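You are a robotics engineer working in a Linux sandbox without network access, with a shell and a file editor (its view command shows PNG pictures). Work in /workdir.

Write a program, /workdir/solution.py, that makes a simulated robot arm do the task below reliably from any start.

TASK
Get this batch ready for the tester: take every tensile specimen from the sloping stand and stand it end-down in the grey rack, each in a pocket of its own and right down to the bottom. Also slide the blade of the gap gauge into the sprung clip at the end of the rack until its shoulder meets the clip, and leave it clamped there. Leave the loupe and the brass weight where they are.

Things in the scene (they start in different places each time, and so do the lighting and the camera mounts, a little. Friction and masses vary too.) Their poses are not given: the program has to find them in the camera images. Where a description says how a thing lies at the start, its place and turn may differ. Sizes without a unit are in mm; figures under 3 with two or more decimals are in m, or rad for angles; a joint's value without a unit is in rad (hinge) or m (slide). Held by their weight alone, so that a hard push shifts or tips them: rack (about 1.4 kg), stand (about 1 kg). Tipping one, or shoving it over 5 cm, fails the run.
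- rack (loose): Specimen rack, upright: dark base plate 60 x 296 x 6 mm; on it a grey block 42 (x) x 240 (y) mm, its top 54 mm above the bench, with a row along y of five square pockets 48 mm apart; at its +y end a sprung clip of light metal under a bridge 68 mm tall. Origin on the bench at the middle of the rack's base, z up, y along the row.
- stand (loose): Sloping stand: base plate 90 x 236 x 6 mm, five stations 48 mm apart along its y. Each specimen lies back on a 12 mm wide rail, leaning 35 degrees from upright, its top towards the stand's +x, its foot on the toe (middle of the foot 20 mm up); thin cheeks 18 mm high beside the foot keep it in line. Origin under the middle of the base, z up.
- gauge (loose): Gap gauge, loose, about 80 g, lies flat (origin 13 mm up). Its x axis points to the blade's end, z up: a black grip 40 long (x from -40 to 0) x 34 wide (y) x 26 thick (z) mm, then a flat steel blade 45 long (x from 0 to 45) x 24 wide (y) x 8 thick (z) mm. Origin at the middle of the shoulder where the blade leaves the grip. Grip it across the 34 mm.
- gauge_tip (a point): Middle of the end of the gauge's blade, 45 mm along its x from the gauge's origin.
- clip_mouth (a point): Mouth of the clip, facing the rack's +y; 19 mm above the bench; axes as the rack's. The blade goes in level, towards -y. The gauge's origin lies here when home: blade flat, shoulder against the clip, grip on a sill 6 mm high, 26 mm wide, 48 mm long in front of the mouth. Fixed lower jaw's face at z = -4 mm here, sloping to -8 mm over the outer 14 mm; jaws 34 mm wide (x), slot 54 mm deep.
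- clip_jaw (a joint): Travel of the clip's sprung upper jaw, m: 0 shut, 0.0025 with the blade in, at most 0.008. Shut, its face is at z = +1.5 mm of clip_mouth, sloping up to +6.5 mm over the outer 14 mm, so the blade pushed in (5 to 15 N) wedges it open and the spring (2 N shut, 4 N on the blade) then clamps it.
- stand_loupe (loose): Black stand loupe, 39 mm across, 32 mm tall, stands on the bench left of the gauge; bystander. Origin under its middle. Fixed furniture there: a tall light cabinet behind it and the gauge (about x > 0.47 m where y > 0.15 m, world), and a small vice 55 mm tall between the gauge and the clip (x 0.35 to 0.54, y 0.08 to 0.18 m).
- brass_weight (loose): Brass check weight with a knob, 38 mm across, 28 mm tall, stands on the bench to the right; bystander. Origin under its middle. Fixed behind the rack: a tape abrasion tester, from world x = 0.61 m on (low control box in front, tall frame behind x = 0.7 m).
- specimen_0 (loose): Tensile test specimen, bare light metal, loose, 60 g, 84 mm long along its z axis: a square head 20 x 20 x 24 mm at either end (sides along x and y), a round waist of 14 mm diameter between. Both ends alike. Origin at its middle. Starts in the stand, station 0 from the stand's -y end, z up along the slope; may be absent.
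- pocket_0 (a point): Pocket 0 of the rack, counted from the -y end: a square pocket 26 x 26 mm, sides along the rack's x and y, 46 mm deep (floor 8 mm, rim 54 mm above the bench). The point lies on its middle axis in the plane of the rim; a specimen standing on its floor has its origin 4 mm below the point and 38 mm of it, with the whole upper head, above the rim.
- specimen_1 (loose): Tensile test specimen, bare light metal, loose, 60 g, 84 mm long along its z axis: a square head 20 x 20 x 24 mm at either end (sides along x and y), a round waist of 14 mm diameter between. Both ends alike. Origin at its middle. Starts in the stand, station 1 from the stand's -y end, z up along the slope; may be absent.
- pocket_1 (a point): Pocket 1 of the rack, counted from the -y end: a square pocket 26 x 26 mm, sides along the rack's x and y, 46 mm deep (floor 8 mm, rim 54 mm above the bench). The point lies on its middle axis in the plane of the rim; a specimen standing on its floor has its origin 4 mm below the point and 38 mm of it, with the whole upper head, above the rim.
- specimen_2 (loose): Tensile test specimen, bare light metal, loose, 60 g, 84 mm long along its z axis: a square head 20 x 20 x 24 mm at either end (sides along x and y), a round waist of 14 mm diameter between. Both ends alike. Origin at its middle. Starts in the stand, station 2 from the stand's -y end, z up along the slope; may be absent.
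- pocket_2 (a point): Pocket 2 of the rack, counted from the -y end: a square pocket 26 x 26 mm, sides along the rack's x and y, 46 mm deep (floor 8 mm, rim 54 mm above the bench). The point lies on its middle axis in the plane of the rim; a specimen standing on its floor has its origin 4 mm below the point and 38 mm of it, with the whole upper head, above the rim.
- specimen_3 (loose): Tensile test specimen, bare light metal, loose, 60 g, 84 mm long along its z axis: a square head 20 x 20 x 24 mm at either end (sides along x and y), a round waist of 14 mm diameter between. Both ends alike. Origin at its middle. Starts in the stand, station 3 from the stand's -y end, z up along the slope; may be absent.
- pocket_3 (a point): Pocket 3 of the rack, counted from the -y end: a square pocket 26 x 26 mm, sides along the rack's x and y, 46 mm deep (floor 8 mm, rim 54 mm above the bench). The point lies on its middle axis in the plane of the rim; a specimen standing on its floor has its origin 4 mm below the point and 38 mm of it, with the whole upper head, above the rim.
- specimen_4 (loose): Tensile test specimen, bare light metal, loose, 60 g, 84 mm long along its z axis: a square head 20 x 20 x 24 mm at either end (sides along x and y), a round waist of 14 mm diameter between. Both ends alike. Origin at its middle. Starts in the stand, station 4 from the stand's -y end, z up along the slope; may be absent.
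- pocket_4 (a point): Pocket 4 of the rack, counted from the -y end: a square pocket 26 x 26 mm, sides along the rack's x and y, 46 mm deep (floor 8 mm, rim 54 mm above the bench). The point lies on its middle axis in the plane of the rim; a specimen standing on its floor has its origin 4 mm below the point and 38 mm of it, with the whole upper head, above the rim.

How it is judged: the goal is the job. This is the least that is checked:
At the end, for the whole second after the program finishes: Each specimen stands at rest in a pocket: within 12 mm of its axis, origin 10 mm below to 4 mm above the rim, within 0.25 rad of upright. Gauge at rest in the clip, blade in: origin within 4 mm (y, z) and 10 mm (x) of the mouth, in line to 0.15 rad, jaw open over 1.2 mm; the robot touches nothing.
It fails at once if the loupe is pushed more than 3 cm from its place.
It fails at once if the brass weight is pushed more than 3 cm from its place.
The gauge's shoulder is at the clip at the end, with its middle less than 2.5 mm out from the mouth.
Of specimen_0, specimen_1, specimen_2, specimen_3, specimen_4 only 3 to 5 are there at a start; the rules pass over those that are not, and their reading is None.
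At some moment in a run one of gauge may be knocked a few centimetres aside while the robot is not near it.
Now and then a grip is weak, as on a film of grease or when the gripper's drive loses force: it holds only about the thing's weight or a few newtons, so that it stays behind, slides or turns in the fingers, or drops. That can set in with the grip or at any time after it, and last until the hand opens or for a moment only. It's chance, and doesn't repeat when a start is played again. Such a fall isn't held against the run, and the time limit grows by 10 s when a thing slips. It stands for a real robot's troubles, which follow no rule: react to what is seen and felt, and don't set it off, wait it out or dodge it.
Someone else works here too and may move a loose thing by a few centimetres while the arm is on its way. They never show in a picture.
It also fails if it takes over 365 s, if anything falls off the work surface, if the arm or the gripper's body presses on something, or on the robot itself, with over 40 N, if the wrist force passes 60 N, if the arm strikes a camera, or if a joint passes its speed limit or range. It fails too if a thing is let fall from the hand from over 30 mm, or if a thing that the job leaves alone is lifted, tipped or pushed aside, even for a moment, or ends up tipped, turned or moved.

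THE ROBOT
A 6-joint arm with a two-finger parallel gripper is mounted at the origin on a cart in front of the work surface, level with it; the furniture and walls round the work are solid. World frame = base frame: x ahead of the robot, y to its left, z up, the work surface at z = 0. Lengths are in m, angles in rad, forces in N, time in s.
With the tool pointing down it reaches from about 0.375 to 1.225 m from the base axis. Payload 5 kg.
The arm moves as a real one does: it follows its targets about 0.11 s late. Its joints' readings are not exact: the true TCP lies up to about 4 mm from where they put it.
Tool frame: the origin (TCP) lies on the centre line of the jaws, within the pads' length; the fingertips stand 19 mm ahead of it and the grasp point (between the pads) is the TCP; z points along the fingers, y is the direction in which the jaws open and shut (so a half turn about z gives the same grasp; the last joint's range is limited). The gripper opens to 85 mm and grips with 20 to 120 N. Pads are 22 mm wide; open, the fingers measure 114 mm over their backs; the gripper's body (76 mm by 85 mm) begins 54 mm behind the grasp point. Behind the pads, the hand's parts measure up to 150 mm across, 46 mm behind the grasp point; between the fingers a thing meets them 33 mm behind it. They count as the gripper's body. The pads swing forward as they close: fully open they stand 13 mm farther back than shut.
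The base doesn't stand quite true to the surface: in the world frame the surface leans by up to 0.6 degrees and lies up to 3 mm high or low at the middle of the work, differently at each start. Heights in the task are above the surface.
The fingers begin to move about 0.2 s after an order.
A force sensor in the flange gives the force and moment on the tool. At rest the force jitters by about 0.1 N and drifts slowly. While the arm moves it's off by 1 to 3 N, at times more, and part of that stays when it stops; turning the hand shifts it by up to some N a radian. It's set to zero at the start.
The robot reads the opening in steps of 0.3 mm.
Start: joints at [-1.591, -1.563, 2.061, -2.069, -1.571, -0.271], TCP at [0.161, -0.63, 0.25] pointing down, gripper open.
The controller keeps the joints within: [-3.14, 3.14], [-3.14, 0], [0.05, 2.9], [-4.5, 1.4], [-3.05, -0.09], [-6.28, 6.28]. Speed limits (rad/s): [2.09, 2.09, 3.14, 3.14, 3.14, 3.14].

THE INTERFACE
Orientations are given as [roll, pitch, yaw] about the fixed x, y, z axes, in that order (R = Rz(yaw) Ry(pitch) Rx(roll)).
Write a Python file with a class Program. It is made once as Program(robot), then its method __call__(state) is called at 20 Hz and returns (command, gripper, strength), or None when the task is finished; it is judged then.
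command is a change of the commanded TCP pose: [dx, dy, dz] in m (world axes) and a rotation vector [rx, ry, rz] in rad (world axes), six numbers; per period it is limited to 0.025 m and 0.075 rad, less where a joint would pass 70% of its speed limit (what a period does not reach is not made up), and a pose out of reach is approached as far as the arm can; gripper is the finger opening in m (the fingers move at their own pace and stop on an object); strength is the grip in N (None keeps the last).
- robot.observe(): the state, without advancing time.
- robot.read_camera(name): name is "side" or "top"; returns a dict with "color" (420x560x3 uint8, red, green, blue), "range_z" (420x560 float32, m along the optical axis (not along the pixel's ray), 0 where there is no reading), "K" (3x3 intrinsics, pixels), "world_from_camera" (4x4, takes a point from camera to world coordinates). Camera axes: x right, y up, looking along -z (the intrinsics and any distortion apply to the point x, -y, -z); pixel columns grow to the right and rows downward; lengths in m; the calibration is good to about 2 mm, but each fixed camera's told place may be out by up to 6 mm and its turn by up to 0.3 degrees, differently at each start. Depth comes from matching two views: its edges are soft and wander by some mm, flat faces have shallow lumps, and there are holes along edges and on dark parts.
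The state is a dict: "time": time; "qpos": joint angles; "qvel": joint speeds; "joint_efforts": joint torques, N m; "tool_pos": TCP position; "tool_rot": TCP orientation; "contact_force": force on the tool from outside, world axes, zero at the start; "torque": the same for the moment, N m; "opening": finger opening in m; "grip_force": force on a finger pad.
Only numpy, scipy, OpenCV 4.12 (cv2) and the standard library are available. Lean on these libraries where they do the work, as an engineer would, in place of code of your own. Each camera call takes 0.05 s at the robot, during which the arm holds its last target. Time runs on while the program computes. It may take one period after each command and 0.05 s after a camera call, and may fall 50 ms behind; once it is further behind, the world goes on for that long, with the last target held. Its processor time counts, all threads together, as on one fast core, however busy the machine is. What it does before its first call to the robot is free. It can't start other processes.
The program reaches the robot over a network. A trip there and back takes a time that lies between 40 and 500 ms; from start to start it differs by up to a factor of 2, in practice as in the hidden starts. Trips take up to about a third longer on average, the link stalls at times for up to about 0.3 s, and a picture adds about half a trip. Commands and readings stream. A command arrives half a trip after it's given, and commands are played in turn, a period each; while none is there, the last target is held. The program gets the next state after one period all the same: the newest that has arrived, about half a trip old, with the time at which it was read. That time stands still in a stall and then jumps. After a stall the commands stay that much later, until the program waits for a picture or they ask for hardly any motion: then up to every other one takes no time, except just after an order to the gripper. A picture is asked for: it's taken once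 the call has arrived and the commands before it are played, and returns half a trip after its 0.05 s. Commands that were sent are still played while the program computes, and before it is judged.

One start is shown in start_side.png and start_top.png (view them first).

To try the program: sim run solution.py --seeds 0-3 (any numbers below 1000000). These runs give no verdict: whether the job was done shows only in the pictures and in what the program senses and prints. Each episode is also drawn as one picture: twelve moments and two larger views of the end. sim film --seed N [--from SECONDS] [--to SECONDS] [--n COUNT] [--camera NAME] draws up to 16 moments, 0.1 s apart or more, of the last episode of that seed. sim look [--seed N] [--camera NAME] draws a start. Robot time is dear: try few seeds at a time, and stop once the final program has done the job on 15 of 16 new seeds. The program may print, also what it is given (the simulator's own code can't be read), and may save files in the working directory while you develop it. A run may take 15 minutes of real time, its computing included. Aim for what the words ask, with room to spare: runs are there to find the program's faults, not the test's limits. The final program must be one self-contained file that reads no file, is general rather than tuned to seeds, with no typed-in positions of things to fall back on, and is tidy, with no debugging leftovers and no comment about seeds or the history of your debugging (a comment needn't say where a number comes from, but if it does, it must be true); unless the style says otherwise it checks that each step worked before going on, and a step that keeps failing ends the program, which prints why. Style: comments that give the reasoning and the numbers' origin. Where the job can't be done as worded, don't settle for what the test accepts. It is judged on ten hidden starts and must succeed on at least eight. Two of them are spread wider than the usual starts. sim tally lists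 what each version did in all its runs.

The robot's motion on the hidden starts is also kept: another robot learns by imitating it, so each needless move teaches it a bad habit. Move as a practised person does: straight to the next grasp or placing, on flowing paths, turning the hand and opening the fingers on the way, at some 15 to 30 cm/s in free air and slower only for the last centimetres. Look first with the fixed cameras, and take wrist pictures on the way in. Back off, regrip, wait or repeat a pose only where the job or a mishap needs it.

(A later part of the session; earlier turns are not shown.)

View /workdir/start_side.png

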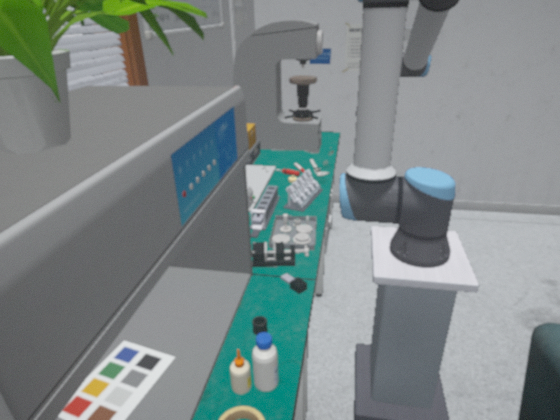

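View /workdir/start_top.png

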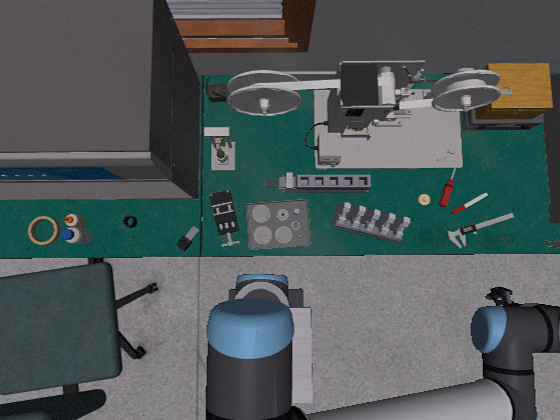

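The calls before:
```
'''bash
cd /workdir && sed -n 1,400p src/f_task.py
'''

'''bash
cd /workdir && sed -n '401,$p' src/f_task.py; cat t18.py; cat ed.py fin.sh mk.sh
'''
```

```text
# ---------------------------------------------------------------------------------------- task

SPECIMEN_WIDTH, GAUGE_WIDTH = .020, .034
SPECIMEN_GRIP = .032 * Z  # the pads cover the upper head; the tips stay 9 mm over the rim
# Ways to hold the gauge, as (TCP from its origin, width): by the grip, or else by the blade. Lying
# flat, the tips stay 5 mm over the bench and 6 mm from the clip. On its edge it is held so high
# that no finger comes under it when it is tipped over.
FLAT_HOLDS = ((-.017, 0, .010), GAUGE_WIDTH), ((.026, 0, .011), .024)
EDGE_HOLDS = ((-.020, 0, .021), .026), ((.020, 0, .014), .008)
SPECIMEN_OPENING = .034  # 7 mm clear of the head, and about as much of the neighbours
GAUGE_OPENING = .048
CARRY = .185  # TCP height at which a hanging specimen clears the others, 95 mm tall, by 15 mm
OVER_SPECIMENS = .135  # the empty fingers clear the racked specimens by 24 mm
GAUGE_CARRY = .105  # the gauge clears the vice, 55 mm tall, by 27 mm
CORNER = np.array([.41, .11])  # a way through here keeps the wrist off the cabinet's corner
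# Where the arm leaves the top camera a clear view: of everything, of all to the right of the
# vice, and of all to the left of it.
LOOKOUT_RIGHT, LOOKOUT_LEFT, LOOKOUT_GAUGE = np.array([(.36, -.58, .20), (.39, .12, .17), (.43, -.03, .14)])
GAUGE_SIDE = pose((.47, .15, 0))  # middle of the stretch of bench that the gauge travels over
RUN_UP = .057  # from the gauge's shoulder to the mouth at the start of the stroke; the sill is 48 mm
BRISK = .2  # see stroke()
OVERRUN = .002  # past the clip's mouth, so that the shoulder meets it: the blade's y is good to 1 mm
HOME_TOLERANCE = .0016  # nearly three standard deviations of gauge_out()
# Sideways shifts to try when a specimen meets the rim. It has 3 mm of play each way, so that steps
# of 4.5 mm leave no gaps.
RIM_SEARCH = np.array([(0, 0), (0, 1), (0, -1), (1, 0), (-1, 0), (1, 1), (-1, -1), (1, -1), (-1, 1),
                       (0, 2), (0, -2), (2, 0), (-2, 0)]) * .0045
MAX_SHIFT = .043  # of the rack; the stroke adds up to 4 mm, and 5 cm would fail the job
MAX_SETBACKS = 7


class Program:
    def __init__(self, robot):
        self.robot = robot
        self.rack = Holder("rack", empty_rack(), POCKETS, [])
        self.stand = Holder("stand", empty_stand(), STATIONS, range(5))
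        self.gauge_finder = Finder(Shape().add(GAUGE, FLAT), np.arange(-np.pi, np.pi, .17))
        self.gauge = self.gauge_out = None  # its pose, and its distance from home if it is in the clip
        self.total = self.stray = None  # number of specimens, and the pose of a fallen one
        self.arm = self.side_camera = self.bench = self.furniture = self.overview = self.heights = None
        self.level = np.eye(4)
        self.sighted = set()  # cameras that have seen the hand
        self.rim_shift = np.zeros(2)  # what a search at the rim has shown the pockets to be off by
        self.rack_found_at = None  # where the rack stood before the arm shifted it, if it has
        self.setbacks = Counter()  # by the number of specimens racked at the time
        self.way_out = []  # legs that clear the hand; the next move begins with them
        self.job = self.work()

    def __call__(self, state):
        if self.arm is None:
            self.arm = Arm(state)
        self.arm.take(state)
        try:
            return next(self.job, None)
        except GiveUp as reason:
            print("Stopped:", reason)
            return None

    def work(self):
        """Do whatever is next by the latest look, until a survey shows the job done."""
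        self.first_look()
        while True:
            try:
                # A fallen specimen comes first, as it may be in the way, unless others crowd it.
                if self.stray_is_free():
                    yield from self.rack_stray()
                elif self.stand.full:
                    yield from self.rack_from_stand(min(self.stand.full))
                    if self.stray_is_free():  # it may have shifted meanwhile
                        yield from self.survey()
                elif self.gauge_out is None and (place := self.roomier_place()) is not None:
                    yield from self.shift_rack(place)
                elif self.gauge_out is None or self.gauge_out > HOME_TOLERANCE:
                    yield from self.clamp_gauge()
                elif len(self.rack.full) < self.total:
                    raise Mishap("a specimen is missing or out of the fingers' reach")
                else:
                    print(f"Done: {self.total} specimens in the rack, the gauge in the clip.")
                    return
            except Mishap as reason:
                self.setback(reason)
                yield from self.survey(reason.lookout)

    def setback(self, reason):
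        print(f"At {self.arm.state['time']:.0f} s: {reason}")
        self.setbacks[len(self.rack.full)] += 1
        if self.setbacks[len(self.rack.full)] > MAX_SETBACKS:
            raise GiveUp(f"{reason}, after {MAX_SETBACKS} other setbacks with no progress")

    # ---- looking

    def look(self, name):
        data = self.robot.read_camera(name)
        self.arm.take(self.robot.observe())
        return Picture(name, data, self.level if name == "top" else self.side_camera.T)

    def halt_and_look(self, name):
        yield from self.arm.pause(.15)  # the arm runs 0.11 s behind its commands
        picture = self.look(name)
        self.arm.catch_up()
        return picture

    def things(self):
        found = [(self.stand.shape(), self.stand.T), (self.rack.shape(), self.rack.T)]
        return found if self.gauge is None else found + [(GAUGE, self.gauge)]

    def first_look(self):
        """Set up the frames and find everything, while the arm is still out of the way."""
        top, side_data = self.look("top"), self.robot.read_camera("side")
        self.level, side_level = top.levelling(), Picture("side", side_data).levelling()
        top.T = self.level @ top.T
        side = Picture("side", side_data, side_level)
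        # The spreads follow the task's error bounds; levelling has fixed the cameras' height and tilt.
        # Both cameras see the bench's lean against the base, each with its own error.
        lean = (turn_between(np.eye(4), self.level) + turn_between(np.eye(4), side_level)) / 2
        self.arm.base = Alignment(pose(MIDDLE, lean) @ pose(-MIDDLE), (.006, .006, .003), (.002, .002, .003))
        self.side_camera = Alignment(side_level, (.006, .006, .002), (.002, .002, .004))
        layers = top.bench_map()
        for holder in self.stand, self.rack:
            if not holder.locate(top, layers):
                raise GiveUp(f"cannot find the {holder.name}")
        self.total = len(self.stand.full)
        self.find_gauge(top, layers)
        for shape, T in self.things():
            freedoms = side.across(T)
            match = refine(side, shape, T, freedoms)
            note("register", (match.T - T)[:3, 3] * 1e3, match.misfit)
            if match.misfit < GOOD_FIT["side"]:
                side.T = self.side_camera.update(T[:3, 3], freedoms, (T - match.T)[:3, 3]) @ side.T
        self.bench, self.furniture = Bench(top, self.things()), Heights(top, self.things())
        self.map_heights(top)

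    def map_heights(self, top):
        self.overview = top
        self.heights = Heights(top, [] if self.gauge is None else [(GAUGE, self.gauge)], self.furniture)

    def find_gauge(self, top, layers):
        """Look for the gauge lying flat on the bench, near where it was if that is known."""
        around, reach = (GAUGE_SIDE, .38) if self.gauge is None else (self.gauge, .12)
        guesses, self.gauge = self.gauge_finder.find(layers, around, reach), None
        for T in guesses[:4]:
            match = refine(top, GAUGE, T @ FLAT, ON_BENCH)
            gap = depth_gap(top, GAUGE, match.T)
            note("gauge", match.T[:2, 3] * 1e3, yaw_of(match.T), match.misfit, match.visible, gap * 1e3)
            fits = match.misfit < GOOD_FIT["top"] and match.visible > .7 and abs(gap) < .008
            if fits and looks_like_gauge(top, match.T):
                self.gauge = match.T
                return

    def find_fallen_gauge(self, top, layers):
        """Look for the gauge lying anyhow: flat, propped on something, or on its edge."""
        self.find_gauge(top, layers)
        if self.gauge is None:
            along_z = pose(turn=-np.pi / 2 * Y)
            T = self.bench.find_stray(top, self.things(), Shape().add(GAUGE, along_z))
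            if T is not None:  # depth hardly tells its ends apart
                ends = T @ along_z, T @ along_z @ pose(.005 * X) @ FLIP
                self.gauge = next((end for end in ends if looks_like_gauge(top, end)), None)
        if self.gauge is not None:
            on_edge = refine(top, GAUGE, moved(self.gauge @ ROLL, .004 * Z), ON_BENCH)
            note("edge", on_edge.gain, Match(top, GAUGE, self.gauge).gain)
            if on_edge.gain > Match(top, GAUGE, self.gauge).gain:
                self.gauge = on_edge.T

    def follow_gauge(self, top):
        """Find the gauge anew if it has been knocked aside."""
        if self.gauge is not None and self.gauge_out is None and not in_place(top, GAUGE, self.gauge):
            self.find_gauge(top, top.bench_map())
            self.map_heights(top)

    def survey(self, lookout=None, holding=0):
        """Draw the arm aside and take stock of everything from above."""
        here = self.arm.target()
        upright = pose(LOOKOUT_RIGHT if lookout is None else lookout, yaw_of(here) * Z) @ DOWN
        if not self.way_out:
            self.way_out = [(at_height(here, max(here[2, 3], CARRY)), TRAVEL)]
        yield from self.go((upright, TRAVEL))
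        note("TAG survey")
        for _ in range(3):
            top = yield from self.halt_and_look("top")
            layers = top.bench_map()
            lost = [holder.name for holder in (self.rack, self.stand) if not holder.locate(top, layers)]
            if not lost:
                break
        else:
            raise GiveUp(f"cannot find the {lost[0]} any more")
        self.gauge, self.gauge_out = None, gauge_out(top, self.rack)
        if self.gauge_out is None:
            self.find_fallen_gauge(top, layers)
        else:
            self.gauge = self.rack.T @ HOME @ pose(-self.gauge_out * X)
        self.stray = None
        if len(self.rack.full) + len(self.stand.full) + holding < self.total:
            self.stray = self.bench.find_stray(top, self.things(), SPECIMEN)
        self.map_heights(top)

    def sight_hand(self, picture):
        """Correct the base's pose by where a camera sees the hand."""
        T = self.arm.tool()
        freedoms = picture.across(T)
        first = picture.name not in self.sighted
        hand = hand_shape(round(max(self.arm.state["opening"], 0), 3))
        match = refine(picture, hand, T, freedoms, (2, 1, 0) if first else (1, 0))
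        note("hand", picture.name, (match.T - T)[:3, 3] * 1e3, match.misfit, match.visible)
        # From above the wrist hides all but the fingers, which are a third of the model.
        enough = .15 if picture.name == "top" else .55
        plausible = .025 if first else .006  # at first the arm's and the camera's errors add up
        if match.visible > enough and match.misfit < GOOD_FIT["side"] and distance(match.T, T) < plausible:
            self.arm.base.update(T[:3, 3], freedoms, (match.T - T)[:3, 3])
            self.sighted.add(picture.name)

    def leeway(self):
        """Each setback since the last progress widens the side camera's limits for a thing that
        has not been moved, so that a false alarm cannot come back for ever."""
        return 1 + .35 * self.setbacks[len(self.rack.full)]

    def still_there(self, side, holder, top=None, leeway=1.):
        """Check that the rack or the stand has not been moved, and find it anew if it has. The
        side camera has the freer view and raises the alarm; the top one is the better judge.
        False if the arm hides too much for the two to agree."""
        if in_place(side, holder.shape(), holder.T, leeway * self.leeway()):
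            return True
        shift = holder.follow(top or self.look("top"))
        return shift == 0 or (shift is not None and in_place(side, holder.shape(), holder.T, 1.7 * self.leeway()))

    # ---- moving and gripping

    def go(self, *legs, stop=None, opening=None):
        """Travel: out of where the hand is, round the cabinet if need be, and through the legs.
        The fingers take up a wider opening as soon as they are above the racked specimens."""
        path, self.way_out = list(self.way_out), []
        for goal, speed in legs:
            last = path[-1][0] if path else self.arm.target()
            right, left = sorted((last[1, 3], goal[1, 3]))
            if right < CORNER[1] + .03 and left > CORNER[1] + .07:
                share = np.clip((CORNER[1] - last[1, 3]) / (goal[1, 3] - last[1, 3]), 0, 1)
                via = moved(last, share * (goal - last)[:3, 3], share * turn_between(last, goal))
                via[0, 3], via[2, 3] = min(via[0, 3], CORNER[0]), max(via[2, 3], GAUGE_CARRY)
                path.append((via, speed))
            path.append((goal, speed))

        def each_period():
            if opening and self.arm.target()[2, 3] > .12:
                self.arm.opening = opening
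            return stop and stop()

        return (yield from self.arm.move(*path, stop=each_period))

    def nearer_turn(self, grasp):
        """Of a grasp and its half turn, the one that turns the hand less, without winding it up."""
        def cost(T):
            turn = turn_between(self.arm.target(), T)
            return norm(turn) + 3 * (abs(self.arm.state["qpos"][5] - turn[2]) > 2.8)
        return min(grasp, grasp @ FLIP, key=cost)

    def reach_in(self, grasp, *before):
        """The last centimetres to a grasp, given up if the hand runs into something."""
        arm = self.arm
        if not (yield from arm.move(*before, (grasp, NEAR), stop=lambda: norm(arm.jolt()) > 12)):
            self.back_out(grasp)
            raise Mishap("the hand ran into something")

    def feel_in(self, grasp, free):
        """Down to a grasp by feel, from `free` short of it. Returns the pose reached."""
        arm = self.arm
        end = grasp[:3, 3] @ grasp[:3, 2]
        yield from self.go((grasp @ pose(-free * Z), NEAR))
        touched = yield from arm.feel(grasp[:3, 2], end - free, end - SHORT_LEAD, SHORT_LEAD)
        if touched and distance(arm.target(), grasp) > .008:  # any less, and the pads still have enough to hold
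            self.back_out(grasp)
            raise Mishap("the fingers could not get round the thing")
        return arm.target()

    def back_out(self, grasp):
        clear = grasp @ pose(-.06 * Z)
        self.way_out = [(clear, NEAR), (at_height(clear, CARRY), TRAVEL)]

    def close_on(self, width, strength, opening):
        arm = self.arm
        arm.opening, arm.strength = 0, strength
        yield from arm.wait(lambda: arm.state["grip_force"] > HOLDING or arm.state["opening"] < width - .008)
        arm.watch_grip()
        note("gripped", arm.state["opening"] * 1e3, arm.state["grip_force"])
        if abs(arm.state["opening"] - width) > .004:
            yield from self.let_go(opening)
            raise Mishap("the fingers did not close on the thing")

    def let_go(self, opening):
        arm = self.arm
        arm.opening, before = opening, arm.state["opening"]
        yield from arm.wait(lambda: arm.state["opening"] > min(before + .003, opening - MM))

    def lost(self, width):
        return self.arm.state["opening"] < width - .004

    def check_held(self, name, width):
        if self.lost(width):
            self.arm.opening = width + .014
            raise Mishap(f"{name} slipped out of the fingers")

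    def pick_up(self, grasp, width, strength, opening, *legs):
        """Grip, and carry through the legs. A grip that turns weak while the thing has hardly left
        its place is renewed on the spot. False if the thing is lost on the way."""
        arm = self.arm

        def renew():
            return arm.grip.weakened() and distance(arm.target(), grasp) < .025

        for _ in range(4):
            yield from self.close_on(width, strength, opening)
            if (yield from self.go(*legs, stop=lambda: renew() or self.lost(width))):
                return True
            if not renew():
                return False
            print(f"At {arm.state['time']:.0f} s: weak grip, gripping again")
            yield from self.let_go(opening)
            yield from self.reach_in(grasp)
        raise Mishap("the grip stays weak")

    # ---- specimens

    def station_grip(self, station):
        """The tool's pose in a specimen's frame: in line with it, unless that brings the wrist
        near the tester's tall frame; 10 degrees nearer upright then gain it over 4 cm."""
        T = self.stand.place(station)
        grasp = T @ pose(SPECIMEN_GRIP) @ DOWN
        if not all(self.heights.clear(grasp @ pose(-d * Z), SPECIMEN_OPENING, fingers=False) for d in (0, .02, .06)):
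            note("upright grip")
            grasp = T @ pose(SPECIMEN_GRIP, -np.radians(10) * Y) @ DOWN
        return inverse(T) @ self.nearer_turn(grasp)

    def showing_pose(self, station):
        """A pose on the way to a station in which the top camera sees the fingers. The arm hides
        them unless the hand leans by the stand's full angle and nearly straight outwards."""
        T = self.nearer_turn(self.stand.place(station) @ pose(SPECIMEN_GRIP + .055 * Z) @ DOWN)
        turn = np.arctan2(T[1, 3], T[0, 3]) + .35 - yaw_of(self.stand.T)
        # A second try is made higher up, where the fingers show against other things.
        rise = 0 if "top" in self.sighted else .015 * sum(self.setbacks.values())
        if not all(self.heights.clear(T @ pose(d * Z), SPECIMEN_OPENING, fingers=False) for d in (0, .02, .04)):
            rise += .06
        return moved(T, rise * Z, min(turn, 0) * Z)

    def rack_from_stand(self, station):
        """Take the specimen in a station, after a look from just short of it, to a free pocket."""
        arm = self.arm
        note("TAG fetch", station)
        arm.opening = SPECIMEN_OPENING
        from_above = "top" not in self.sighted
        for _ in range(3):
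            grip = self.station_grip(station)

            def drawn_out(length):
                return self.stand.place(station) @ pose(length * Z) @ grip

            yield from self.go((self.showing_pose(station) if from_above else drawn_out(.05), TRAVEL))
            top = None
            if from_above:
                top = yield from self.halt_and_look("top")
                self.sight_hand(top)
            side = self.look("side") if from_above else (yield from self.halt_and_look("side"))
            self.sight_hand(side)
            if len(self.sighted) < 2:
                raise Mishap("the cameras cannot make out the hand")
            if not all(self.still_there(side, holder, top) for holder in (self.stand, self.rack)):
                raise Mishap("the rack or the stand has been moved")
            if top:
                self.stand.count(top, self.stand.T, [station])
            if station not in self.stand.full:
                raise Mishap("the specimen has left its station")

            # Straight out along the rail until the foot is above the neighbours, then across.
            grasp = drawn_out(0)
            yield from self.reach_in(grasp, (drawn_out(.037), NEAR))
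            pocket = min(set(range(5)) - self.rack.full)
            over = at_height(self.rack.place(pocket) @ grip, CARRY)
            self.stand.full.discard(station)
            note("TAG carry")
            if (yield from self.pick_up(grasp, SPECIMEN_WIDTH, 20, SPECIMEN_OPENING, (drawn_out(.025), NEAR),
                                        (drawn_out(.125), TRAVEL), (over, TRAVEL))):
                yield from self.stand_in_pocket(pocket, inverse(grip))
                return
            # Lost while still over its rail, it has most likely slid back: look before drawing away.
            arm.opening, from_above = SPECIMEN_OPENING, True
            if abs((inverse(grasp) @ arm.tool())[1, 3]) > .005:
                break
            print(f"At {arm.state['time']:.0f} s: the specimen stayed behind")
        raise Mishap("a specimen slipped out of the fingers")

    def seats(self, pocket, held):
        """Tool poses, free of things, that stand the held specimen in a pocket, least turn first.
        The jaws stay along the row: if the hand has to lean, it then leans across it."""
        seats = [self.rack.place(pocket) @ turn @ inverse(held) for turn in (np.eye(4), FLIP)]
        seats = [T for T in seats if T[2, 2] < -.97 or all(
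            self.heights.clear(at_height(T, z), SPECIMEN_WIDTH, fingers=False) for z in (T[2, 3], CARRY))]
        return sorted(seats, key=lambda T: norm(turn_between(self.arm.target(), T)))

    def stand_in_pocket(self, pocket, held, sure=True):
        """From above the pocket, with `held` the specimen's pose in the tool frame. `sure` tells
        that this pose is good to a millimetre or two."""
        arm = self.arm
```

```text
        shifts = deque(RIM_SEARCH)
        for _ in range(8):
            note("TAG inhand", arm.grip.faltered())
            side = yield from self.halt_and_look("side")
            self.check_held("a specimen", SPECIMEN_WIDTH)
            if arm.tool()[2, 2] < -.97:
                self.sight_hand(side)
            # A false alarm costs only a top picture here, so the side camera is given less leeway.
            if not self.still_there(side, self.rack, leeway=.8):
                self.setback("the rack has been moved")
                yield from self.survey(holding=1)
                pocket = min(set(range(5)) - self.rack.full)
                yield from self.go((at_height(self.rack.place(pocket) @ inverse(held), CARRY), TRAVEL))
                continue
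            # The depth's edges wander, so that sound grips can seem 11 mm off (measured). Smaller
            # slips are left to the search at the rim.
            sure = sure and not arm.grip.faltered()
            seen, evidence = hang(side, arm.tool(), held)
            slip = norm(apply(seen, FOOT) - apply(held, FOOT))
            if slip > (.015 if sure else .011) and evidence > 4:
                print(f"At {arm.state['time']:.0f} s: the specimen's foot is {slip / MM:.0f} mm off in the hand")
                held, sure, shifts = seen, False, deque(RIM_SEARCH)
            seats = self.seats(pocket, held)
            if not seats or not shifts:
                break
            if norm(turn_between(arm.target(), seats[0])) > .15:  # it may swing as the hand turns: look again
                yield from self.go((at_height(seats[0], CARRY), NEAR))
                continue

            note("TAG insert")
            if (yield from self.search_pocket(seats[0], shifts, sure)):
                self.rack.full.add(pocket)
                if not self.stand.full and self.gauge_out is None:  # the gauge is next
                    arm.opening = SPECIMEN_OPENING  # there is time to look while the fingers open
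                    yield from arm.pause(PERIOD)
                    self.follow_gauge(self.look("top"))
                yield from self.let_go(SPECIMEN_OPENING)
                clear = arm.target() @ pose(-.045 * Z)
                self.way_out = [(clear, TRAVEL)] if sure else [(clear, NEAR), (at_height(clear, CARRY), TRAVEL)]
                return
            yield from arm.move((at_height(arm.target(), CARRY), TRAVEL / 2))
        yield from self.lay_down(held)
        raise Mishap("a specimen could not be stood in its pocket from this grip, and was laid down")

    def search_pocket(self, seat, shifts, sure):
        """Lower the specimen to its seat, using up `shifts` for as long as it meets the rim.
        False when it is time for a fresh look from higher up."""
        arm = self.arm
        for _ in range(min(7, len(shifts))):
            # The side camera is blind to y, so that is tried first, but a slip is across the row.
            shift = self.rim_shift + (shifts.popleft() if sure else shifts.popleft()[::-1])
            was_weak = arm.grip.weakened()
            if (yield from self.lower_into_pocket(moved(seat, self.rack.T[:3, :2] @ shift), sure)):
                self.rim_shift = shift if sure else self.rim_shift
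                return True
            print(f"At {arm.state['time']:.0f} s: the specimen did not go in")
            if arm.grip.weakened() and not was_weak:
                break
            yield from arm.move((moved(arm.target(), .005 * Z), NEAR))
            shift = self.rack.follow((yield from self.halt_and_look("top")), .003)
            if not arm.grip.weakened():
                arm.watch_grip()  # afresh, as the knock on the rim has changed the pad force
            if shift or self.lost(SPECIMEN_WIDTH):  # the miss says nothing of where the pocket is
                shifts.clear()
                shifts.extend(RIM_SEARCH)
                break
        return False

    def lower_into_pocket(self, seat, sure):
        """Down past the rim by feel, then to the floor. False if the rim is in the way."""
        arm = self.arm
        doubt = 1.5 * MM if sure else 10 * MM  # in the foot's height; 1.3 mm measured for sound grips
        rim = seat[2, 3] + RIM - FLOOR
        was_weak = arm.grip.weakened()

        def trouble():
            return arm.jolt()[2] > 8 or (arm.grip.weakened() and not was_weak)

        legs = [(at_height(seat, min(arm.target()[2, 3], rim + height)), TRAVEL / 2) for height in (.035, doubt + .004)]
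        if not (yield from arm.move(*legs, (at_height(seat, rim + doubt - LEAD), CREEP), stop=trouble)):
            return False
        if (yield from arm.feel(-Z, -rim - doubt, -rim + doubt + .3 * MM)):
            return False
        # The fingertips must stay above the rim even if the specimen has slid up between them.
        low = seat[2, 3] + max(0, RIM + .003 - apply(seat, TIPS)[:, 2].min())
        if sure and not arm.grip.faltered():  # it is let go just short of the hard floor
            legs = (at_height(seat, low + .007), NEAR), (at_height(seat, low + doubt), CREEP)
            if (yield from arm.move(*legs, stop=trouble)):
                return True
            if arm.jolt()[2] > 8:
                yield from arm.move((moved(arm.tool(), MM * Z), NEAR))
                return True
        # One that has slipped may hang lower than it seems, so the floor is felt for.
        start = min(low + .02, arm.target()[2, 3])
        if (yield from arm.move((at_height(seat, start), CREEP),
                                stop=lambda: arm.jolt()[2] > 8 or self.lost(SPECIMEN_WIDTH))):
            yield from arm.feel(-Z, -start, -low - LEAD)
        self.check_held("a specimen", SPECIMEN_WIDTH)
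        return True

    def stray_is_free(self):
        """Whether there is a fallen specimen, with none in the stand within its own length of it."""
        return self.stray is not None and all(
            distance(self.stray, self.stand.place(i)) > 2 * HALF_LENGTH for i in self.stand.full)

    def stray_grasps(self, T, leans):
        """Grasps of a fallen specimen's heads that are free of things, as (tool pose, pose of the
        specimen in the tool frame). The hand leans from the specimen's axis by one of `leans`."""
        heights = Heights(self.overview, [(SPECIMEN, T)], self.furniture)
        ends = [T, T @ pose(turn=np.pi * Y)]
        if abs(T[2, 2]) > .95:  # upright, so that either pair of sides will do
            ends += [end @ pose(turn=np.pi / 2 * Z) for end in ends]
        for opening, lean, end, sign in product((SPECIMEN_OPENING, .028), np.radians(leans), ends, (-1, 1)):
            grasp = end @ pose(.030 * Z, sign * lean * Y) @ DOWN
            if grasp[2, 2] < -.55:
                # Drawn back until the pads' corners are 3 mm above what the head lies on.
                tips = apply(grasp, TIPS)[:, 2].min()
                back = max(0, apply(end, .030 * Z)[2] - .007 - tips) * min(1, 1.5 * np.hypot(*end[:2, 2]))
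                grasp = self.nearer_turn(moved(grasp, back * Z))
                if all(heights.clear(grasp @ pose(-d * Z), opening) for d in (0, .015, .03, .06)):
                    yield grasp, inverse(grasp) @ end, opening

    def way_is_clear(self, A, B):
        turn, shift = turn_between(A, B), (B - A)[:3, 3]
        return all(self.heights.clear(moved(A, share * shift, share * turn), SPECIMEN_WIDTH, fingers=False)
                   for share in np.linspace(0, 1, 8))

    def stray_plan(self, T):
        """A grasp and a pocket that go together; failing that, a grasp just to lay it elsewhere."""
        for grasp, held, opening in self.stray_grasps(T, (0, 15, 30, 40, 50)):
            for pocket in sorted(set(range(5)) - self.rack.full):
                for seat in self.seats(pocket, held):
                    if self.way_is_clear(at_height(grasp, CARRY), at_height(seat, CARRY)):
                        return grasp, held, opening, pocket, seat
        for grasp, held, opening in self.stray_grasps(T, (90, 75, 105, 60, 45, 30, 0)):
            return grasp, held, opening, None, None
        return None

    def rack_stray(self):
        """Pick up a fallen specimen and rack it, or lay it where it can be gripped by its end."""
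        arm = self.arm
        note("TAG stray")
        plan, self.stray = self.stray_plan(self.stray), None
        if plan is None:
            print("The fallen specimen is out of the fingers' reach for now")
            return
        grasp, held, arm.opening, pocket, seat = plan
        note("plan", grasp[:3, 3] * 1e3, grasp[:3, 2], pocket)
        hover = grasp @ pose(-.05 * Z)
        yield from self.go((at_height(hover, CARRY), TRAVEL), (hover, TRAVEL / 2))
        reached = yield from self.feel_in(grasp, .03)  # its pose is less sure than in the stand
        grasp, held = reached, inverse(reached) @ grasp @ held
        legs = [(moved(grasp, .03 * Z), NEAR), (at_height(grasp, CARRY), TRAVEL)]
        if seat is not None:
            legs.append((at_height(seat, CARRY), TRAVEL))
        yield from self.pick_up(grasp, SPECIMEN_WIDTH, 30, arm.opening, *legs)
        self.check_held("a specimen", SPECIMEN_WIDTH)
        if seat is None:
            yield from self.lay_down(held)
            raise Mishap("the fallen specimen had to be moved to be gripped by its end")
        yield from self.stand_in_pocket(pocket, held, sure=False)
        yield from self.survey()

    def lay_down(self, held):
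        """Lay the held specimen on a free patch of bench, along y, to be gripped afresh."""
        arm = self.arm
        note("TAG lay")
        spot = self.heights.free_spot(arm.target()[:2, 3])
        # As level as a hand that leans by 50 degrees at most can hold it.
        lying = [pose((*spot, .010 + .04 * np.sin(rise)), yaw * Z) @ pose(turn=(np.pi / 2 - rise) * Y) @ turn
                 for rise, yaw, turn in product(np.radians([0, 15, 30, 45]), np.radians([-90, 90]), (np.eye(4), FLIP))]
        down = next(T for T in lying @ inverse(held) if T[2, 2] < -.64)
        yield from self.go((at_height(down, CARRY), TRAVEL), (moved(down, .025 * Z), TRAVEL / 2))
        yield from arm.feel(-Z, -down[2, 3] - .025, -down[2, 3] - LEAD - MM)
        yield from self.let_go(SPECIMEN_OPENING)

    # ---- gauge

    def at_clip(self, grip, out, up=0.):
        """The tool pose that holds the gauge in line with the clip, out and up from home."""
        return self.rack.T @ HOME @ pose((-out, 0, up)) @ grip

    def crowding(self, rack, grip, margin=0.):
        """How many points of the hand and the gauge would be in the furniture on the way into the
        clip, with the rack in the given pose."""
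        points = np.r_[apply(grip, hand_outline(GAUGE_OPENING + 2 * margin)), GAUGE.corners.reshape(-1, 3)]
        stages = (RUN_UP + margin, FLAT[2, 3] - HOME[2, 3]), (RUN_UP / 2, 0), (0, 0)
        return sum(self.furniture.hits(apply(rack @ HOME @ pose((-out, 0, up)), points)) for out, up in stages)

    def roomier_place(self):
        """The rack can stand so that the tray, the vice or the cabinet leave the hand no room in
        front of the clip. Then this is the nearest pose that gives room, or the most room, with the
        clip swung out and the rack drawn back along its row. Otherwise None."""
        grips = [pose(FLAT_HOLDS[0][0]) @ DOWN]
        if self.gauge is not None and (plan := self.gauge_grasp()) and plan[2] == GAUGE_WIDTH:
            grips.append(plan[1])

        def crowding(T, margin):
            return sum(self.crowding(T, grip, margin) for grip in grips)

        if not crowding(self.rack.T, 0):
            return None
        origin = self.rack.T if self.rack_found_at is None else self.rack_found_at
        places = [self.rack.T @ RACK_END @ pose(-back * Y, -swing * Z) @ inverse(RACK_END)
                  for back, swing in product(np.arange(15) * .003, np.arange(11) * .015)]
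        best = min((T for T in places if distance(T, origin) < MAX_SHIFT),
                   key=lambda T: (crowding(T, .004), distance(T @ HOME, self.rack.T @ HOME)), default=self.rack.T)
        return best if distance(best @ HOME, self.rack.T @ HOME) > .004 else None

    def shift_rack(self, place):
        """Take the rack by the clip's bridge and slide it to a place, then look at the result."""
        arm = self.arm
        note("TAG shift")
        print(f"At {arm.state['time']:.0f} s: shifting the rack by {distance(place, self.rack.T) / MM:.0f} mm"
              " to make room in front of the clip")
        if self.rack_found_at is None:
            self.rack_found_at = self.rack.T
        else:
            self.setback("the first shift did not give room enough")
        opening = BRIDGE_WIDTH + .014
        grasp = self.nearer_turn(self.rack.T @ BRIDGE @ pose(turn=np.pi / 2 * Z) @ DOWN)
        self.rise_over_specimens()
        yield from self.go((at_height(grasp, OVER_SPECIMENS), TRAVEL), (moved(grasp, .03 * Z), TRAVEL), opening=opening)
        yield from self.reach_in(grasp)
        yield from self.close_on(BRIDGE_WIDTH, 60, opening)
        yield from arm.move((place @ inverse(self.rack.T) @ grasp, NEAR / 2))
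        yield from self.let_go(opening)
        self.way_out = [(moved(arm.target(), .05 * Z), TRAVEL)]
        yield from self.survey(LOOKOUT_LEFT)

    def rise_over_specimens(self):
        out = self.way_out[-1][0] if self.way_out else self.arm.target()
        self.way_out.append((at_height(out, max(out[2, 3], OVER_SPECIMENS)), TRAVEL))

    def gauge_on_edge(self):
        return abs(self.gauge[2, 1]) > .7

    def gauge_grasp(self):
        """The tool's pose, the same in the gauge's frame, the width gripped, the opening, and how
        far short of the pose the fingers may meet something. From straight above if there is room;
        leaning if the wrist would come near the cabinet, narrower if beside the loupe, and by the
        blade, just to move it, if the grip lies against something. None if there is no room."""
        T = max((self.gauge @ np.linalg.matrix_power(ROLL, n) for n in range(4)), key=lambda T: T[2, 2])
        holds = EDGE_HOLDS if self.gauge_on_edge() else FLAT_HOLDS if self.gauge_out is None else FLAT_HOLDS[:1]
        leans, slacks = (0, -.12, .12, -.24, .24), (.014, .007)
        for short, (point, width), lean, slack in product(np.arange(7) * .008, holds, leans, slacks):
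            grasp = self.nearer_turn(T @ pose(point, lean * Y) @ DOWN)
            if all(self.heights.clear(grasp @ pose(-d * Z), width + slack, fingers)
                   for d, fingers in ((0, False), (short, True), (short + .015, True))):
                note("gauge grasp", short, width, lean, slack)
                return grasp, inverse(T) @ grasp, width, width + slack, short
        return None

    def tip_gauge_over(self, grasp, grip, width, opening):
        """Set a gauge that lay on its edge down on a free patch of bench, rolled by 52 degrees: 15
        more than its grip, 34 by 26 mm, needs to fall on its face. Its corner must be on the bench
        before it is let go, or it pivots on the lower fingertip and rights itself."""
        height = GAUGE_CARRY + .03
        spot = self.heights.free_spot(grasp[:2, 3])
        downs = [pose((*spot, .026), yaw * Z) @ pose(turn=roll * X) @ grip
                 for yaw in np.arange(8) * np.pi / 4 for roll in np.radians([-52, 52])]
        downs = [down for down in downs if self.heights.clear(down, opening)
                 and self.way_is_clear(at_height(grasp, height), at_height(down, height))]
        if not downs:
            raise Mishap("there is no room to tip the gauge over")
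        down = min(downs, key=lambda down: norm(turn_between(grasp, down)))
        yield from self.pick_up(grasp, width, 40, opening, (at_height(grasp, height), TRAVEL),
                                (at_height(down, height), TRAVEL), (moved(down, .02 * Z), TRAVEL), (down, NEAR))
        self.check_held("the gauge", width)
        yield from self.arm.feel(-Z, -down[2, 3], -down[2, 3] + .012, SHORT_LEAD)
        yield from self.let_go(width + .007)
        self.back_out(self.arm.target())

    def clamp_gauge(self):
        """Take the gauge from wherever it is and push it home, then check from above."""
        arm = self.arm
        note("TAG gauge")
        if self.gauge is None:
            raise Mishap("the gauge is nowhere to be seen")
        if not (plan := self.gauge_grasp()):
            raise Mishap("there is no room for the hand over the gauge")
        grasp, grip, width, opening, short = plan
        self.rise_over_specimens()
        yield from self.go((at_height(grasp, max(GAUGE_CARRY, grasp[2, 3] + .06)), TRAVEL),
                           (grasp @ pose(-max(.05, short + .015) * Z), TRAVEL), opening=opening)
        away = distance(self.gauge, self.rack.T @ HOME)
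        if away > .1:  # nearer the clip the cabinet is in the side camera's way, and the survey is fresh
            side = yield from self.halt_and_look("side")
            self.sight_hand(side)
            if self.gauge[2, 3] < .015 and not in_place(side, GAUGE, self.gauge, self.leeway()):
                self.setback("the gauge has been moved")
                self.way_out = [(at_height(arm.target(), GAUGE_CARRY), TRAVEL)]
                yield from self.go((at_point(arm.target(), LOOKOUT_GAUGE), TRAVEL))
                top = yield from self.halt_and_look("top")
                self.find_gauge(top, top.bench_map())
                self.map_heights(top)
                return
        if short or (self.gauge[2, 3] > .015 and self.gauge_out is None):  # hemmed in, or not flat on the bench
            reached = yield from self.feel_in(grasp, short + .01)
            grasp, grip = reached, grip @ inverse(grasp) @ reached
        else:
            yield from self.reach_in(grasp, (grasp @ pose(-.045 * Z), TRAVEL / 2))

        if self.gauge_on_edge():
            yield from self.tip_gauge_over(grasp, grip, width, opening)
            raise Mishap("the gauge had fallen on its edge, and was tipped over")
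        if self.gauge_out is None:
            yield from self.stroke(*(yield from self.bring_gauge(grasp, grip, width, opening, away)))
        else:  # past the wedge it slides easily
            yield from self.close_on(GAUGE_WIDTH, 40, opening)
            yield from arm.move((self.at_clip(grip, -OVERRUN, .5 * MM), CREEP), stop=arm.grip.weakened)
        yield from self.let_go(GAUGE_OPENING)
        self.way_out = [(moved(arm.target(), .07 * Z), TRAVEL)]
        yield from self.survey(LOOKOUT_LEFT)
        if self.gauge_out is None or self.gauge_out > HOME_TOLERANCE:
            self.setback("the gauge is not home in the clip")

    def bring_gauge(self, grasp, grip, width, opening, away):
        """Carry the gauge to the start of the stroke and touch it down on the bench there.
        Returns the grip as seen there, and how much higher than reckoned the bench was felt to be."""
        arm = self.arm
        on_bench = FLAT[2, 3] - HOME[2, 3]
        start = self.at_clip(grip, RUN_UP, on_bench)
        if away > .1:
            legs = [(moved(grasp, .025 * Z), NEAR), (at_height(grasp, max(GAUGE_CARRY, grasp[2, 3] + .04)), TRAVEL),
                    (at_height(start, GAUGE_CARRY - .015), TRAVEL)]
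        else:  # the blade may be in the mouth, so it is drawn out before it is lifted far
            legs = [(moved(grasp, .002 * Z), CREEP), (at_height(start, grasp[2, 3] + .008), NEAR)]
        # Held by its blade, or taken from where it did not lie flat, it has to be gripped afresh.
        askew = width != GAUGE_WIDTH or away < RUN_UP - .007 or self.gauge[2, 3] > .015
        note("TAG gcarry")
        yield from self.pick_up(grasp, width, 40, opening, *legs)
        self.check_held("the gauge", width)

        note("TAG ingauge", arm.grip.faltered())
        top = yield from self.halt_and_look("top")  # the side camera has the cabinet in its way
        self.check_held("the gauge", width)  # readings lag, so a loss at the end shows only now
        if not in_place(top, self.rack.shape(), self.rack.T):
            askew |= self.rack.follow(top) is None
        # The blade shows beside the wrist, so its place is taken from the same picture as the
        # clip's. If the gauge has turned or slid in the fingers, the blade sags.
        T = arm.tool() @ inverse(grip)
        sag = depth_gap(top, BLADE_TOP, T)
        if abs(sag) < .007:
            back = drawn_back(top, self.rack, T, -10, 12)
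            note("sag", sag * 1e3, back * 1e3)
            grip = pose(back * X) @ grip
        start = self.at_clip(grip, RUN_UP, on_bench)
        faltered = arm.grip.faltered()
        askew |= sag > .007  # sound grips show up to 4 mm either way
        doubt = .012 + 1.5 * np.fmax(sag, 0) if askew or faltered else .0035  # in the height of its lowest point
        if faltered and not sag > -.01:  # the blade is hidden, and may hang anyhow
            askew, doubt = True, np.inf
        if self.crowding(self.rack.T, grip):  # no shift could give room for sure
            doubt = np.inf

        # The blade must meet the clip's throat at the right height to about 1 mm, finer than the
        # cameras give over this distance (2.3 mm measured). The bench is the reference instead.
        free = min(start[2, 3] + doubt, arm.target()[2, 3])
        yield from arm.move((at_height(start, arm.target()[2, 3]), NEAR), (at_height(start, free + .005), TRAVEL / 2),
                            (at_height(start, free - SHORT_LEAD), CREEP))
        touched = yield from arm.feel(-Z, -free, -start[2, 3] + .0035, SHORT_LEAD)
        error = arm.target()[2, 3] - start[2, 3]
        note("TAG touch")
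        note("touch", touched, error * 1e3, arm.grip.weakened())
        if askew or not touched or error > .004:
            yield from self.let_go(GAUGE_OPENING)
            self.way_out = [(moved(arm.target(), .07 * Z), TRAVEL)]
            raise Mishap("the gauge may not sit true in the hand, and was put down", LOOKOUT_LEFT)
        if faltered or arm.grip.weakened():  # it now lies true on the bench, between the fingers
            print(f"At {arm.state['time']:.0f} s: weak grip, gripping again")
            yield from self.let_go(opening)
            yield from self.close_on(width, 40, opening)
        return grip, error

    def stroke(self, grip, sill):
        """Lift the gauge to the sill and push the blade in. The rack slides at 2.5 to 4 N (measured),
        about what it takes to wedge the jaw open, so a slow push only shoves it along. Its inertia
        holds it for a brisk one: the wedge takes up to 10 mJ more than friction bears, and the
        rack's 1.6 kg would need 18 mJ to keep up at 0.15 m/s, the stroke's peak."""
        arm = self.arm
        up = sill + 1.3 * MM  # too low jams on the fixed jaw; too high only lifts the sprung one
        home = self.rack.T @ HOME
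        rest = np.median(arm.forces, axis=0)

        def trouble():
            # Once through the wedge the blade slides at about 1 N under 4 N of spring (measured).
            # More than half of the spring's force means that the rack is being shoved instead.
            out = -(inverse(home) @ arm.tool() @ inverse(grip))[0, 3]
            push, _, spring = (rest - np.median(list(arm.forces)[-3:], axis=0)) @ home[:3, :3]
            return arm.state["grip_force"] < HOLDING or (.008 < out < .022 and push > max(2.2, .55 * spring))

        yield from arm.move((self.at_clip(grip, RUN_UP, up), CREEP), (self.at_clip(grip, .020, up), BRISK),
                            (self.at_clip(grip, -OVERRUN, up - .5 * MM), CREEP * 1.3), stop=trouble)
from lib import *
import lib,glob,pickle
lib.note=lambda *a:None
def ld(f):
    P=[];h=open(f,'rb')
    try:
        while 1: a,b=pickle.load(h);P+=b
    except Exception: return P
seen=set();ims=[]
for f in sorted(glob.glob('logs/*_*.pkl')):
    if f[6:10] in seen or f.endswith('_1.pkl'): continue
    P=ld(f)
    if len(P)<8: continue
    seen.add(f[6:10])
    p=pic(P[0]);r=[r for r in P[1:] if r[1]=='top'][0];p.T=r[3];g=Program(None)
    g.rack.T,g.stand.T,g.gauge,g.stand.full=r[6]['rack'],r[6]['stand'],r[6]['gauge'],r[6]['sf']
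    t=time.time();g.furniture=Heights(p,g.things());g.gauge=None
    g.rack.T=[q for q in P if q[0] in('fetch','inhand')][-1][6]['rack'];pl=g.roomier_place()
    print(f[6:13],g.rack.T[:2,3]*1e3,'%.2f'%yaw_of(g.rack.T),None if pl is None else ((pl-g.rack.T)[:2,3]*1e3,'%.2f'%yaw_of(pl),g.crowding(pl,pose(FLAT_HOLDS[0][0])@DOWN)),'%.2f'%(time.time()-t))
    if f[6:10] in('0740','0961'): ims.append(cv2.resize(cv2.applyColorMap(np.clip(g.furniture.map[130:10:-1,340:20:-1]*4000,0,255).astype(np.uint8),2),None,fx=4,fy=4,interpolation=0))
sheet(ims)
def edit(f,*pairs):
    s=open(f).read()
    for p in pairs:
        if len(p)==2:
            assert s.count(p[0])>=1,(f,p[0]); s=s.replace(*p)
        else:
            a=s.index(p[0]);b=s.index(p[1],a) if p[1] else len(s);s=s[:a]+p[2]+s[b:]
    open(f,'w').write(s)
cat src/*.py | grep -v '^ *note(' > solution.py
python3 -m py_compile solution.py
v=$(( $(cat ver 2>/dev/null || echo 0) + 1 )); echo $v > ver
cat src/*.py devtail.py $1 | sed "s/@VER@/$v/" > dev.py; cat src/*.py libtail.py > lib.py
```

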